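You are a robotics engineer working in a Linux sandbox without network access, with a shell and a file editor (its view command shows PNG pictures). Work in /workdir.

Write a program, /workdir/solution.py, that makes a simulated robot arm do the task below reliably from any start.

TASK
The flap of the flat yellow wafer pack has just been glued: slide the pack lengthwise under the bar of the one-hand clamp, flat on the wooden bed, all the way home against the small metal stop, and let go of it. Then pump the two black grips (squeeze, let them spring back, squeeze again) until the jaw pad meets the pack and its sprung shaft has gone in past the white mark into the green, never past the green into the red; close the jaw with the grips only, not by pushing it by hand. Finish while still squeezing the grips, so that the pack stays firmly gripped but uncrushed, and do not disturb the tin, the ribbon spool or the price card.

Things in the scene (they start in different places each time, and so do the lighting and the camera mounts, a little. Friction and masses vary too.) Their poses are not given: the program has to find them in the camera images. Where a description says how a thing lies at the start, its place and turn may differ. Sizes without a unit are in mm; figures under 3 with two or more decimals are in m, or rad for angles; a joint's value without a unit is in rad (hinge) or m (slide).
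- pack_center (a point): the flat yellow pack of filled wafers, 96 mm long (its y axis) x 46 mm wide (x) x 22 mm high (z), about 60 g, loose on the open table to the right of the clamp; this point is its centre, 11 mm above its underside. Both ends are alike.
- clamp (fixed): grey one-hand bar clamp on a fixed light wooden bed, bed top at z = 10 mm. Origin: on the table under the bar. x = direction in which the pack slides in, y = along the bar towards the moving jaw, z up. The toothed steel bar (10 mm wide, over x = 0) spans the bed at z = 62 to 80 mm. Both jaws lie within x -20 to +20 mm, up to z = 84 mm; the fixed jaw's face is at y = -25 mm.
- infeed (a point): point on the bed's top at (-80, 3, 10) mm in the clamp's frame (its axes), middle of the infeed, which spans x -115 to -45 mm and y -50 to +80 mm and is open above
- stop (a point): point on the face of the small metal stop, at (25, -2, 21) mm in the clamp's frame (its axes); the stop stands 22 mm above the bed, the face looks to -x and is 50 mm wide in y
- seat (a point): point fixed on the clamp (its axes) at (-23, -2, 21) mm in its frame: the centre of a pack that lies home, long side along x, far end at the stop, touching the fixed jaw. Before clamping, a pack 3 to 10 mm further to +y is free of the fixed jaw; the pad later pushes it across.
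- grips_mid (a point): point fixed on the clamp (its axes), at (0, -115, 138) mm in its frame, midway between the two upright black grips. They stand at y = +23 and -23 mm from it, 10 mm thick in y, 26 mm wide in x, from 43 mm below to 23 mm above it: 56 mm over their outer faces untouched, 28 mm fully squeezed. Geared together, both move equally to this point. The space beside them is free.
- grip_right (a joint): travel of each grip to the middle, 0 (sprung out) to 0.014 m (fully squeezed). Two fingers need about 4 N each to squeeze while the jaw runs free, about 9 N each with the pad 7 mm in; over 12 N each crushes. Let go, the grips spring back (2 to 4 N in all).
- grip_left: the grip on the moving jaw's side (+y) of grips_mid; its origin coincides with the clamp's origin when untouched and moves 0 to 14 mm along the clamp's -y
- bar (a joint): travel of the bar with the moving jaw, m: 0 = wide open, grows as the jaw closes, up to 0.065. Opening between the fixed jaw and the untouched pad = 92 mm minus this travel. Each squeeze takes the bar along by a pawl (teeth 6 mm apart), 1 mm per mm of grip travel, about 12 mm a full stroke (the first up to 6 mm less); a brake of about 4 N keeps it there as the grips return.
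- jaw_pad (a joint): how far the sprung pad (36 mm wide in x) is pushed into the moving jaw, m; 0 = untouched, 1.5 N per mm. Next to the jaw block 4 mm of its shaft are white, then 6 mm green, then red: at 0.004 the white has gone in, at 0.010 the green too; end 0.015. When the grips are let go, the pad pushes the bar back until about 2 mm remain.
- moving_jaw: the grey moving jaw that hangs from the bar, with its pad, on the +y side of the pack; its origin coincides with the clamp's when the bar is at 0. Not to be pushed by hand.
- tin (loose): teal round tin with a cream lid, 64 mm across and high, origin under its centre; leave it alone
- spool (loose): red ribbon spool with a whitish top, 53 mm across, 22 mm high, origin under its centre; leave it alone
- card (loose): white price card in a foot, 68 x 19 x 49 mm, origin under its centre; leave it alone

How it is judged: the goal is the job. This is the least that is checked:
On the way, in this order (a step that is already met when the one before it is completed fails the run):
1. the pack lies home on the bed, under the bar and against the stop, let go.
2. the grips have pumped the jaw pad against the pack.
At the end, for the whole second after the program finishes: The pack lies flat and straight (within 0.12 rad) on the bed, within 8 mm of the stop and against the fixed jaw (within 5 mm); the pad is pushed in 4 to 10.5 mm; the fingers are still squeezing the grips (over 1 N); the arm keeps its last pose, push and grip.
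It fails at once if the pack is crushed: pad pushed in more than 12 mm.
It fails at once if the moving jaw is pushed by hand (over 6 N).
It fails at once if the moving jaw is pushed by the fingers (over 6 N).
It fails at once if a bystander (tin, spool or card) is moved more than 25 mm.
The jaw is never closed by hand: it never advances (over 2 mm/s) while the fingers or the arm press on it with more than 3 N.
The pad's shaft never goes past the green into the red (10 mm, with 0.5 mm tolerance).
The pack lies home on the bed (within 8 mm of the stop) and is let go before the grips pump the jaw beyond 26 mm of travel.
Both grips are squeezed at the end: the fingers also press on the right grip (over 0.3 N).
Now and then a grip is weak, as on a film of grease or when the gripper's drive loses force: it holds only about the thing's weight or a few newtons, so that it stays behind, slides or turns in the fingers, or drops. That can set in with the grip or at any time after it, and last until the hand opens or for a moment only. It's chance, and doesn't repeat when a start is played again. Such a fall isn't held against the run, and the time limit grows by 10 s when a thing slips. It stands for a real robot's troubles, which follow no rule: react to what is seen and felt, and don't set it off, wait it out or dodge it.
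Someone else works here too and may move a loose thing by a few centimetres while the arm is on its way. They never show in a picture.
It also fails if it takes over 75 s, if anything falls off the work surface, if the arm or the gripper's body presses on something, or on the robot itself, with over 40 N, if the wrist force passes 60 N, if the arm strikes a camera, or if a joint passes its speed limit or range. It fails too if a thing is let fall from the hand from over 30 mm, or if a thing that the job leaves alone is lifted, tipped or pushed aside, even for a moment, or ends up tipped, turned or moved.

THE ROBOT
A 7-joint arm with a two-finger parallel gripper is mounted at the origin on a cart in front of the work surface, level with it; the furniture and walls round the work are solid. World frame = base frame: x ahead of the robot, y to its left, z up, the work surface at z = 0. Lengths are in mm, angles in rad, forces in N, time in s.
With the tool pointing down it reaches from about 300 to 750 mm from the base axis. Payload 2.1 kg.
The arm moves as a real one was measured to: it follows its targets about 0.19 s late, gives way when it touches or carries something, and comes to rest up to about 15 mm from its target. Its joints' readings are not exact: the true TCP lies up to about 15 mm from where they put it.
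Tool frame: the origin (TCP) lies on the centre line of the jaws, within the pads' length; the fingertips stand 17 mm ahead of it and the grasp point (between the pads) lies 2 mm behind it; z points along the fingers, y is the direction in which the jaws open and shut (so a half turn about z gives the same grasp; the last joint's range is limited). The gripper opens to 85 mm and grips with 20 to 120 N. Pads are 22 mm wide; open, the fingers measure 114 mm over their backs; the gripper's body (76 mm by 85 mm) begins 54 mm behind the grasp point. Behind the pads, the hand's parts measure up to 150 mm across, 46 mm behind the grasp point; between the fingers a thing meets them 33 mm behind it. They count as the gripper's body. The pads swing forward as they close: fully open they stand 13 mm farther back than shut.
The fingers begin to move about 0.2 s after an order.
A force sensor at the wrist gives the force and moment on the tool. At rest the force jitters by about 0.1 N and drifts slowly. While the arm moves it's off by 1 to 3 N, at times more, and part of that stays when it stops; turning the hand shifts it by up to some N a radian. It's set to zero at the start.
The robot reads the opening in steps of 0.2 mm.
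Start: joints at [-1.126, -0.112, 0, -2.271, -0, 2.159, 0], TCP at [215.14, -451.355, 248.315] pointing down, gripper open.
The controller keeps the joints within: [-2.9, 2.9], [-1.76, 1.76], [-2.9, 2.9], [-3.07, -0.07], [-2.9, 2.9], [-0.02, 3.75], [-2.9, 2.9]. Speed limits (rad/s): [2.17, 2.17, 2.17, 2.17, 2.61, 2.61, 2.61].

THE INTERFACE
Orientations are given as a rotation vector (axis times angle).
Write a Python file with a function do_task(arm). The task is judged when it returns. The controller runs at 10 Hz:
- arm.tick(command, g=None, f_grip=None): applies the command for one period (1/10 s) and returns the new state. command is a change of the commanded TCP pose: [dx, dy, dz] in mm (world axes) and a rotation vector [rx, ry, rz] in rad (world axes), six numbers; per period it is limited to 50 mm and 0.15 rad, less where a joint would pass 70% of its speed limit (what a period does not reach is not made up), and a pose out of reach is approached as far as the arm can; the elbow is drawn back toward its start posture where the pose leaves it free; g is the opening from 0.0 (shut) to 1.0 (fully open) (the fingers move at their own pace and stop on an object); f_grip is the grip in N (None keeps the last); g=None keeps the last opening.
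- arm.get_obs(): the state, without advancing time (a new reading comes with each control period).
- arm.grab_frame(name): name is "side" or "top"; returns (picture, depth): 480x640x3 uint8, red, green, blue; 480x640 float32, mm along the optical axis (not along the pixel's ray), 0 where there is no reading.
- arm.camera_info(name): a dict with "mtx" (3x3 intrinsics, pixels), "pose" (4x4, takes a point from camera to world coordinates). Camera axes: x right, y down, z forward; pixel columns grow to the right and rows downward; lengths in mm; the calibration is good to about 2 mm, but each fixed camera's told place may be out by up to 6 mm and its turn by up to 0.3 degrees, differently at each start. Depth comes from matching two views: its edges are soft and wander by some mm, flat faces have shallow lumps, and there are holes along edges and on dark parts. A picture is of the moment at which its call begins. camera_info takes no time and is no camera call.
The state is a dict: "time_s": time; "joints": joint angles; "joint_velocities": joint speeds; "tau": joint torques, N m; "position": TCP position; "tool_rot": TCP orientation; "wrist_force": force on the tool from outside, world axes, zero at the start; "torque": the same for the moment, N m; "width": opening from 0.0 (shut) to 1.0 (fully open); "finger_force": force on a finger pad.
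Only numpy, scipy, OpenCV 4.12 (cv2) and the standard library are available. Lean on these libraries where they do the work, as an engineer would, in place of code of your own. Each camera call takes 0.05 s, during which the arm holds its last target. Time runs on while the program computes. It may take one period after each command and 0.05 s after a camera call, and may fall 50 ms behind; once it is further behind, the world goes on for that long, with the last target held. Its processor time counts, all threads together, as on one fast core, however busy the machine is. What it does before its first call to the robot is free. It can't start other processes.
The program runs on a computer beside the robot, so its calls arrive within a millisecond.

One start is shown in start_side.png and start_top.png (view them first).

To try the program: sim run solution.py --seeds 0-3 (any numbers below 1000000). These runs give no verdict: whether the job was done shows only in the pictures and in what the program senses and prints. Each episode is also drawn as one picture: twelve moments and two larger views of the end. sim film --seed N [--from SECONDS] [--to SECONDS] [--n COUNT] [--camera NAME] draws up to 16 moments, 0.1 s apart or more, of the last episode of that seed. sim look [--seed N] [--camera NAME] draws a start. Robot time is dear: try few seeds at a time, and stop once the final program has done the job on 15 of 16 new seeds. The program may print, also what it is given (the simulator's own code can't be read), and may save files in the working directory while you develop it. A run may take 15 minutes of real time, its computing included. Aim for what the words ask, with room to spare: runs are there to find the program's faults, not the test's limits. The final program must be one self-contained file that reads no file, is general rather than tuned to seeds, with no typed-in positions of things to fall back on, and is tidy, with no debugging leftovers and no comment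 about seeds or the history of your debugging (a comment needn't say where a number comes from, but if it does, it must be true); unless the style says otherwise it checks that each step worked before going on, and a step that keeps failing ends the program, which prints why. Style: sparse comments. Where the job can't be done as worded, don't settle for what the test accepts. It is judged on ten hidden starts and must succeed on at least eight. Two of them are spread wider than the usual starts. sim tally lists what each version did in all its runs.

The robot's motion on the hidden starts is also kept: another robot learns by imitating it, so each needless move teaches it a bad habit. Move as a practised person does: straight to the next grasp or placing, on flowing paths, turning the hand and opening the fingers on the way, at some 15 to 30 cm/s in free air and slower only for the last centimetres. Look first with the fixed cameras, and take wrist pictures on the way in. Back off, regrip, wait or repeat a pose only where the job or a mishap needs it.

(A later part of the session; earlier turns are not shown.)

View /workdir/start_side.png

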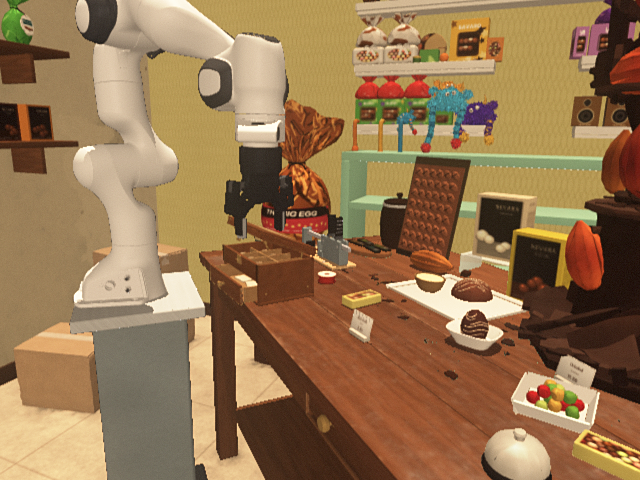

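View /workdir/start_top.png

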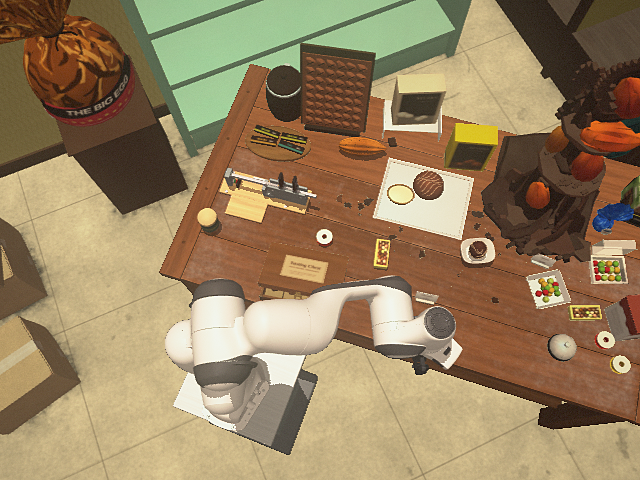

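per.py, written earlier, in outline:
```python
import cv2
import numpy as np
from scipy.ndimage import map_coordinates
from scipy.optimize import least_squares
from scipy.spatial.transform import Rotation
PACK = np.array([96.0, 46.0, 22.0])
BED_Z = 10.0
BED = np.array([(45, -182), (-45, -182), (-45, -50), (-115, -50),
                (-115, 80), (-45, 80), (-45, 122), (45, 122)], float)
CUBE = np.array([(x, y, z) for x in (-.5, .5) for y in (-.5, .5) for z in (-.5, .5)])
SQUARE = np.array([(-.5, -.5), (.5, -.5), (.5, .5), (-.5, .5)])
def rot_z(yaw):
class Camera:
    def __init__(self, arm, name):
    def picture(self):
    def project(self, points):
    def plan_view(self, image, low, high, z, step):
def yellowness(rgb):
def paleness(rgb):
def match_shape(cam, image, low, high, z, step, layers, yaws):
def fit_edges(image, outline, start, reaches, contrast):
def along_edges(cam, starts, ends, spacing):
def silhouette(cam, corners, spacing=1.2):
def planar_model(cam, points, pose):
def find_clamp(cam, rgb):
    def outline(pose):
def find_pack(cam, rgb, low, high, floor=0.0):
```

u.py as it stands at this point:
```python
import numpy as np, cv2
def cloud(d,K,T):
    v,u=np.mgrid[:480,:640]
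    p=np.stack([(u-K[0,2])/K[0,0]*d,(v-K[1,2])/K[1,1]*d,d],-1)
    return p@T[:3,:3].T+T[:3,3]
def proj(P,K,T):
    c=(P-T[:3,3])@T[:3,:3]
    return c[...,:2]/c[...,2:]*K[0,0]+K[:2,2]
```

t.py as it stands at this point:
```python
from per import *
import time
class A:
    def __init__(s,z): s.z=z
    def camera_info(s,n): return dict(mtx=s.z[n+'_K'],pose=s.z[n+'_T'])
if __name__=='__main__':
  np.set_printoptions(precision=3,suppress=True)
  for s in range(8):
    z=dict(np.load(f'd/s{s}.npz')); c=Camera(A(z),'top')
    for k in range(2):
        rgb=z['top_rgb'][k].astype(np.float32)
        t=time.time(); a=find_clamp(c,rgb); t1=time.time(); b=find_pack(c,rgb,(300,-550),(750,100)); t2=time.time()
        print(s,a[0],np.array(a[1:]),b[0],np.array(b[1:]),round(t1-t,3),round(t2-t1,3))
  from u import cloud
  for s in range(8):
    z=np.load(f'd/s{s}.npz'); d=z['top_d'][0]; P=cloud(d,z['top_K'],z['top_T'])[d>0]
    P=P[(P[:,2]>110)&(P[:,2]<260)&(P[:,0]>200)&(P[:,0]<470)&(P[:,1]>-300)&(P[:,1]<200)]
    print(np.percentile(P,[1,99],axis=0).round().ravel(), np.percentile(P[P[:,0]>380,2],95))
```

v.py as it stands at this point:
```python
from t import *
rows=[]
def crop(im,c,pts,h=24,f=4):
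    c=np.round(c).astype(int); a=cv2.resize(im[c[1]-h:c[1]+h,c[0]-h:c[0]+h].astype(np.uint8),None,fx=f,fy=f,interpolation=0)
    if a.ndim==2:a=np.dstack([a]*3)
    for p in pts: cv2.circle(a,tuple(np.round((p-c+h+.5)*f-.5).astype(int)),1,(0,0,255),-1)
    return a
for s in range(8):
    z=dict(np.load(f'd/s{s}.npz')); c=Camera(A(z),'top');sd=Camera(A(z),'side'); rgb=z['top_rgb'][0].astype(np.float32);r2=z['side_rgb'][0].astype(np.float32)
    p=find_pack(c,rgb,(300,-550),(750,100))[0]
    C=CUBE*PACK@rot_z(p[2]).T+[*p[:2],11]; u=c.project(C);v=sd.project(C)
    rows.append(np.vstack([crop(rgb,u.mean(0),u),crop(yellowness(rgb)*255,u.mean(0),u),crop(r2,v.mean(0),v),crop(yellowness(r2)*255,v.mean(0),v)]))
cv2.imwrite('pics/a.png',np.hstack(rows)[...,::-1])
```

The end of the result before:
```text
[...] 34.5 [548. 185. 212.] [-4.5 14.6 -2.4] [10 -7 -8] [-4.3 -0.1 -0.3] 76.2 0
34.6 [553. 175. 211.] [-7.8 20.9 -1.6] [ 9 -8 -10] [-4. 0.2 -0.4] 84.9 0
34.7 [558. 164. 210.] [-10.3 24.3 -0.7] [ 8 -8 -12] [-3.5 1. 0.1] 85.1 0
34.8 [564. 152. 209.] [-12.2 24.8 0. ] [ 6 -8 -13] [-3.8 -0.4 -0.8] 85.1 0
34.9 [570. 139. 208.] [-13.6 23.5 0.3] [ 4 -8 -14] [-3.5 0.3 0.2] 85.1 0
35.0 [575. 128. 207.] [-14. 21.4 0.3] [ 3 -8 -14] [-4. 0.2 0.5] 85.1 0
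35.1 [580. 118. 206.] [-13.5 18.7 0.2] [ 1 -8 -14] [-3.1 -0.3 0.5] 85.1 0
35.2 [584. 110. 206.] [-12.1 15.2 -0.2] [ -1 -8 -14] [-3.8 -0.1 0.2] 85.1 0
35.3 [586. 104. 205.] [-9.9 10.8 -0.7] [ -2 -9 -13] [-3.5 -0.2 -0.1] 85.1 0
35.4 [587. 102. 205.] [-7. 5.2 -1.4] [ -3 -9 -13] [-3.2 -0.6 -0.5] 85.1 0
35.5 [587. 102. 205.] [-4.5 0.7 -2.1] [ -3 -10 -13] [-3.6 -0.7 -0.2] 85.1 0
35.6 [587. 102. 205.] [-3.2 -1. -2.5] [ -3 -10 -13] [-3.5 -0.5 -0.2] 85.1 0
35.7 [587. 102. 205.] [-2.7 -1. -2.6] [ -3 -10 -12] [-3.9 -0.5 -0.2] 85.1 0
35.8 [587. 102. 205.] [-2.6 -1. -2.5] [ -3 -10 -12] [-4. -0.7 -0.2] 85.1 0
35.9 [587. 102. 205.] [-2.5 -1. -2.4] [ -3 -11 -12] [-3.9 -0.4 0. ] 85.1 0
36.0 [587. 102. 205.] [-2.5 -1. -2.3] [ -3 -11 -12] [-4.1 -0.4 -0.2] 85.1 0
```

```bash
cd /workdir; cp d/ex.pk d/ex6.pk; cat > v.py <<'E'
from per import *
import pickle
D=pickle.load(open('d/ex6.pk','rb'))
class A:
    def camera_info(s,n): return D['cams'][n]
R={'top':[],'side':[]}
for tag,n,o,im,d in D['F']:
    if tag in('touch','c60','stop'):continue
    c=np.round(Camera(A(),n).project(o['position']+[10,0,40])).astype(int);h=53
    a=cv2.resize(im[c[1]-h:c[1]+h,c[0]-h:c[0]+h],None,fx=3,fy=3,interpolation=cv2.INTER_CUBIC)
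    a=(255*(a/255.)**.75).astype(np.uint8)
    p=Camera(A(),n).project(o['position']);cv2.circle(a,tuple(np.round((p-c+h+.5)*3).astype(int)),2,(0,255,0),-1)
    cv2.putText(a,tag,(3,15),0,.6,(0,255,255),2);R[n].append(a)
cv2.imwrite('pics/a.png',np.vstack([np.hstack(R[n][i:i+5]) for i in(0,5) for n in R])[...,::-1])
E
python3 v.py
```

View /workdir/pics/a.png

View /workdir/pics/film_11_6.png

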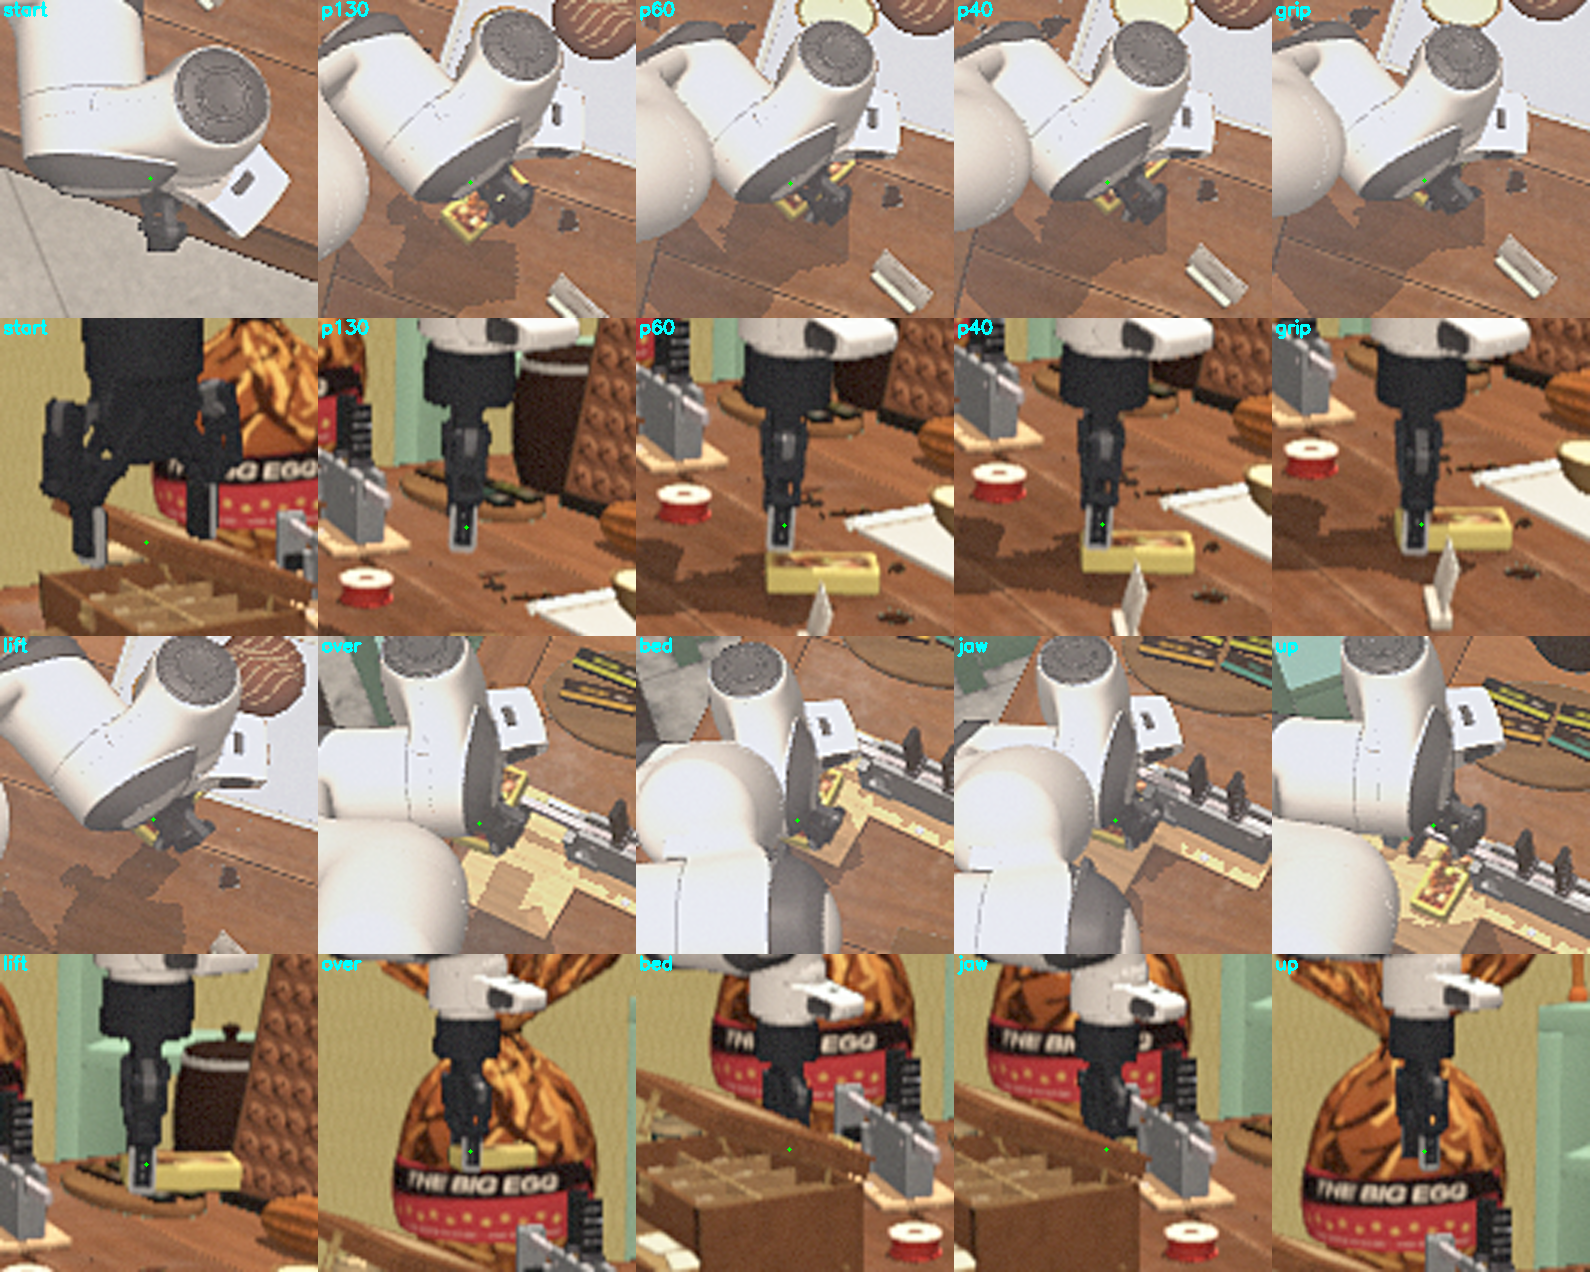

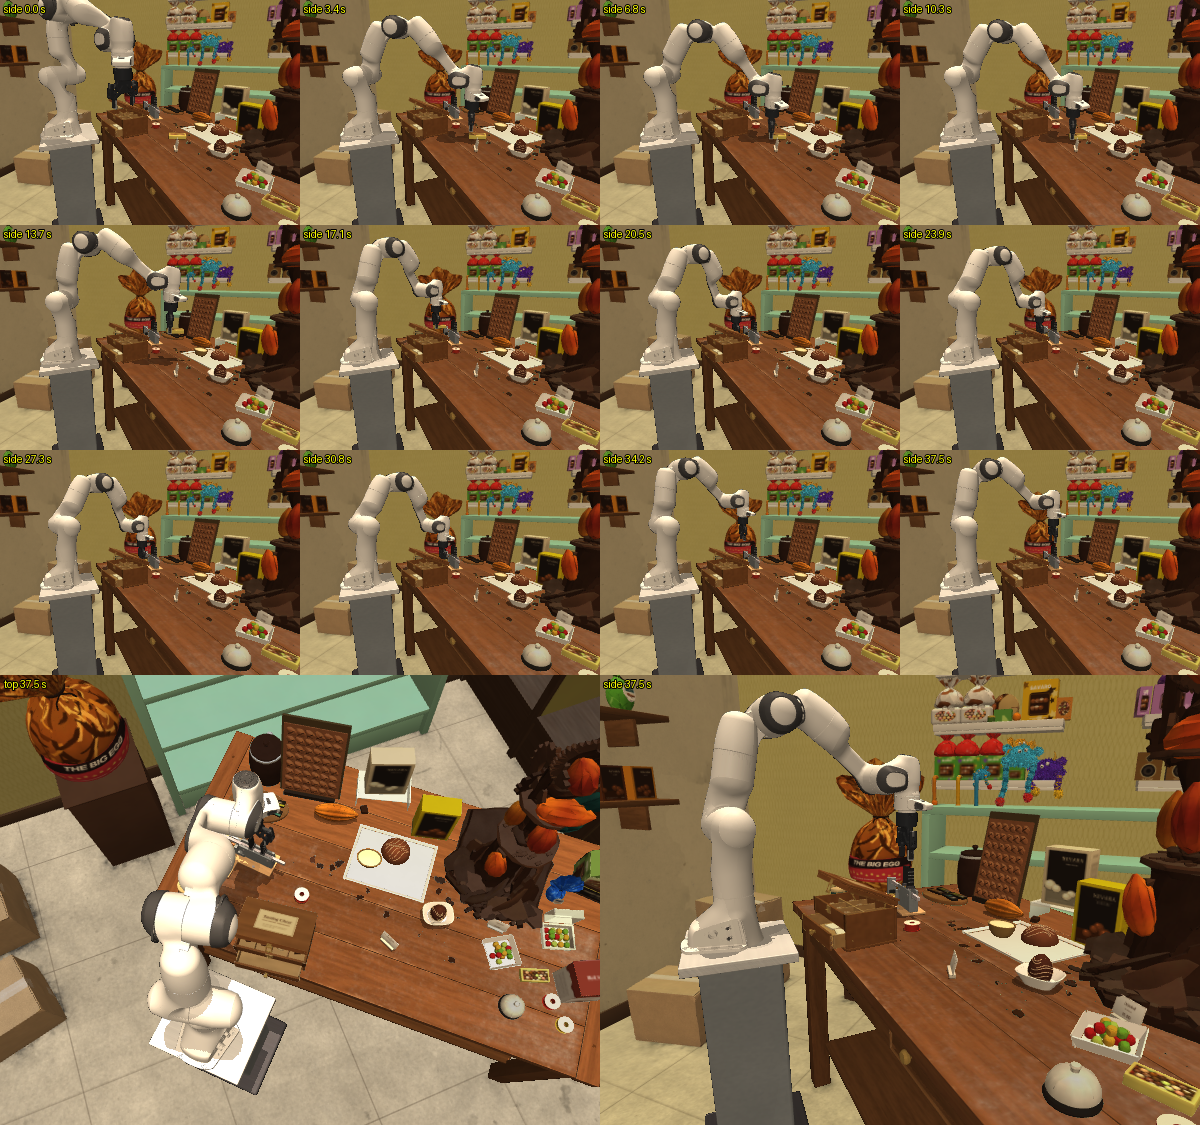

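```bash
cd /workdir; cat >> per.py <<'E'


def box(x, y0, y1, z0, z1):
    return CUBE * (2 * x, y1 - y0, z1 - z0) + (0, (y0 + y1) / 2, (z0 + z1) / 2)


def drum(radius, *heights):
    a = np.linspace(0, 2 * np.pi, 24, endpoint=False)
    return np.vstack([np.c_[radius * np.cos(a), radius * np.sin(a), np.full(24, z)] for z in heights])


FINGER = [box(9, 43, 55, -36, 3), box(13, 45, 70, -66, -36), box(13, 30, 64, -100, -60),
          np.vstack([box(18, 40, 52, -48, -40), box(18, 8, 22, -88, -78)])]
OPEN_HAND = FINGER + [part * (1, -1, 1) for part in FINGER] + [box(18, -38, 38, -115, -70), drum(38, -112, -156)]
WRIST_CAP = [drum(36, -345)]


def blackness(rgb):
    r, g, b = cv2.split(rgb)
    return np.clip((0.3 * r - (r - b)) / (0.15 * r + 1), 0, 1) * np.clip((130 - g) / 40, 0, 1)


def greyness(rgb):
    return np.clip((200 - rgb[..., 1]) / 50, 0, 1)


def find_shift(cam, rgb, feature, parts, reach, zoom=2):
    """(score, pixel shift) that lays the outline of some convex parts on a picture."""
    pixels = [cam.project(part) for part in parts]
    low = np.floor(np.vstack(pixels).min(0)) - 4
    size = (np.ceil(np.vstack(pixels).max(0)) + 5 - low).astype(int)
    mask = np.zeros(size[::-1] * zoom, np.float32)
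    for px in pixels:
        fine = (px - low + 0.5) * zoom - 0.5
        cv2.fillConvexPoly(mask, cv2.convexHull(np.round(fine * 16).astype(np.int32)), 1, shift=4)
    template = mask - cv2.GaussianBlur(mask, (0, 0), 1.5 * zoom)
    template /= template[template > 0].sum()
    patch = cv2.warpAffine(rgb, np.c_[np.eye(2), reach - low], tuple(size + 2 * reach),
                           flags=cv2.INTER_NEAREST, borderMode=cv2.BORDER_REPLICATE)
    patch = cv2.resize(feature(patch), None, fx=zoom, fy=zoom)
    _, score, _, at = cv2.minMaxLoc(cv2.matchTemplate(patch, template, cv2.TM_CCORR))
    return score, np.array(at) / zoom - reach
E
cat > v.py <<'E'
from per import *
from u import cloud
import pickle,time
np.set_printoptions(precision=2,suppress=True)
D=pickle.load(open('d/ex6.pk','rb'))
class A:
    def camera_info(s,n): return D['cams'][n]
def draw(cam,im,parts,sh,c,h,f):
    c=np.round(c).astype(int)
    a=cv2.resize(im[c[1]-h:c[1]+h,c[0]-h:c[0]+h].astype(np.uint8),None,fx=f,fy=f,interpolation=cv2.INTER_CUBIC)
    if a.ndim==2:a=np.dstack([a]*3)
    a=(255*(a/255.)**.7).astype(np.uint8)
    m=np.zeros(a.shape[:2],np.uint8)
    for p in parts: cv2.fillConvexPoly(m,cv2.convexHull(np.round((cam.project(p)+sh-c+h+.5)*f-.5).astype(np.int32)),1)
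    cv2.drawContours(a,cv2.findContours(m,cv2.RETR_LIST,1)[0],-1,(0,255,0),1);return a
if __name__=='__main__':
  R=[[],[],[]]
  for tag,n,o,im,d in D['F']:
    cam=Camera(A(),n);M=Rotation.from_rotvec(o['tool_rot']);im=im.astype(np.float32)
    parts=[M.apply(p)+o['position'] for p in (OPEN_HAND if n=='side' else WRIST_CAP)]
    t=time.time();sc,sh=find_shift(cam,im,blackness if n=='side' else greyness,parts,14)
    c=cam.project(np.vstack(parts).mean(0))+sh
    print(tag,n,round(sc,2),sh,round(time.time()-t,4), cloud(d,cam.mtx,cam.pose)[int(c[1])-5:int(c[1])+5,int(c[0])-5:int(c[0])+5,2].mean()-o['position'][2] if n=='top' else '')
    if tag in('start','p130','p60','touch'):
        if n=='side': R[0].append(draw(cam,im,parts,sh,c,50,4));R[1].append(draw(cam,blackness(im)*255,parts,sh,c,50,4))
        else: R[2].append(draw(cam,im,parts,sh,c,25,8))
  cv2.imwrite('pics/a.png',np.vstack([np.hstack(r) for r in R])[...,::-1])
  import t as T
  o=D['F'][0][2];M=Rotation.from_rotvec(o['tool_rot'])
  for s in range(8):
    z=dict(np.load(f'd/s{s}.npz'));out=[]
    for n in('side','top'):
        cam=Camera(T.A(z),n);parts=[M.apply(p)+o['position'] for p in (OPEN_HAND if n=='side' else WRIST_CAP)]
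        sc,sh=find_shift(cam,z[n+'_rgb'][0].astype(np.float32),blackness if n=='side' else greyness,parts,14);out+=[sc,*sh]
    c=(cam.project(np.vstack(parts).mean(0))+sh).astype(int)
    print(s,np.array(out),np.median(cloud(z['top_d'][0],cam.mtx,cam.pose)[c[1]-6:c[1]+6,c[0]-6:c[0]+6,2])-o['position'][2],z['top_rgb'][0][c[1],c[0]-22:c[0]+22:3,1])
E
python3 v.py; cp v.py dr.py
```

View /workdir/pics/a.png

```text
start top 0.16 [ 1.5 -0.5] 0.0027 333.2545134375981
start side 0.25 [ 1.  -1.5] 0.0021 
p130 top 0.34 [-3.5  1.5] 0.001 336.9770929754295
p130 side 0.32 [-1.5 -1. ] 0.0016 
p60 top 0.31 [-1.  -9.5] 0.001 887.4315838254493
p60 side 0.3 [-1. -1.] 0.0016 
p40 top 0.31 [0.5 0.5] 0.001 554.168660819758
p40 side 0.3 [-1.  -0.5] 0.0016 
touch top 0.34 [0.5 0.5] 0.0008 361.5184700921865
touch side 0.31 [-0.5 -0.5] 0.0015 
grip top 0.35 [0.5 0.5] 0.001 544.958091424629
grip side 0.29 [-2.  -0.5] 0.0017 
lift top 0.27 [1.  0.5] 0.0009 685.7277636821599
lift side 0.31 [-2.   1.5] 0.0016 
over top 0.23 [0.5 1. ] 0.0009 577.5231687872749
over side 0.25 [-2.  3.] 0.0014 
c60 top 0.23 [0.5 1. ] 0.0009 666.1426309114593
c60 side 0.23 [0.5 3.5] 0.0014 
bed top 0.22 [0.5 1. ] 0.0008 840.0187802764872
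bed side 0.21 [-1.  4.] 0.0014 
stop top 0.23 [0.5 1.5] 0.0008 597.018790689222
stop side 0.24 [0.  3.5] 0.0013 
jaw top 0.22 [0. 1.] 0.0008 341.4516958885049
jaw side 0.22 [0. 3.] 0.0014 
up top 0.24 [0.5 1. ] 0.0009 837.550830511383
up side 0.34 [-2.5  2.5] 0.0015 
grips top 0.22 [0.5 1. ] 0.0008 337.97281577671276
grips side 0.36 [-2.   2.5] 0.0014 
0 [ 0.28  1.    7.    0.19  2.   -1.  ] 330.59713670361964 [241 238  99 107  78  88  85  86  90  96  68  81 120  86  85]
1 [ 0.24  2.5   0.5   0.17 -4.5   0.  ] 326.7035710723899 [224 220 168 102  98  84  92  96 100 103 103  84  88  74  83]
2 [ 0.26  0.5  -1.5   0.22  1.5  -2.5 ] 333.7747666888241 [244 244 107  99  81  86  83  86  88  85 116  71 140  95  82]
3 [0.26 1.   1.   0.17 3.   0.5 ] 337.15147641844806 [236 229  61 121  98  75  93  94 101 100 104  88  83  80  86]
4 [  0.09   0.     2.     0.18 -14.   -13.5 ] -235.0670976879551 [238 217  92 102 103  87  88  87  90  83  90  90  96  67  86]
5 [ 0.28 -1.    4.    0.15 -1.    0.  ] 334.1033799992812 [218 228 220 103 109  67  95  97 105 111  82  85  78  79  84]
6 [ 0.26  1.   -1.    0.16  1.5  -0.5 ] 333.4569582237709 [225 227 111 131 114  76  98  98 106 110 101  84  93  90  88]
7 [ 0.27 -1.5   4.5   0.18  1.   -0.5 ] 331.78497165627925 [228 218  90 108  98  83  83  86  76 121  93  78  69  77  81]
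```

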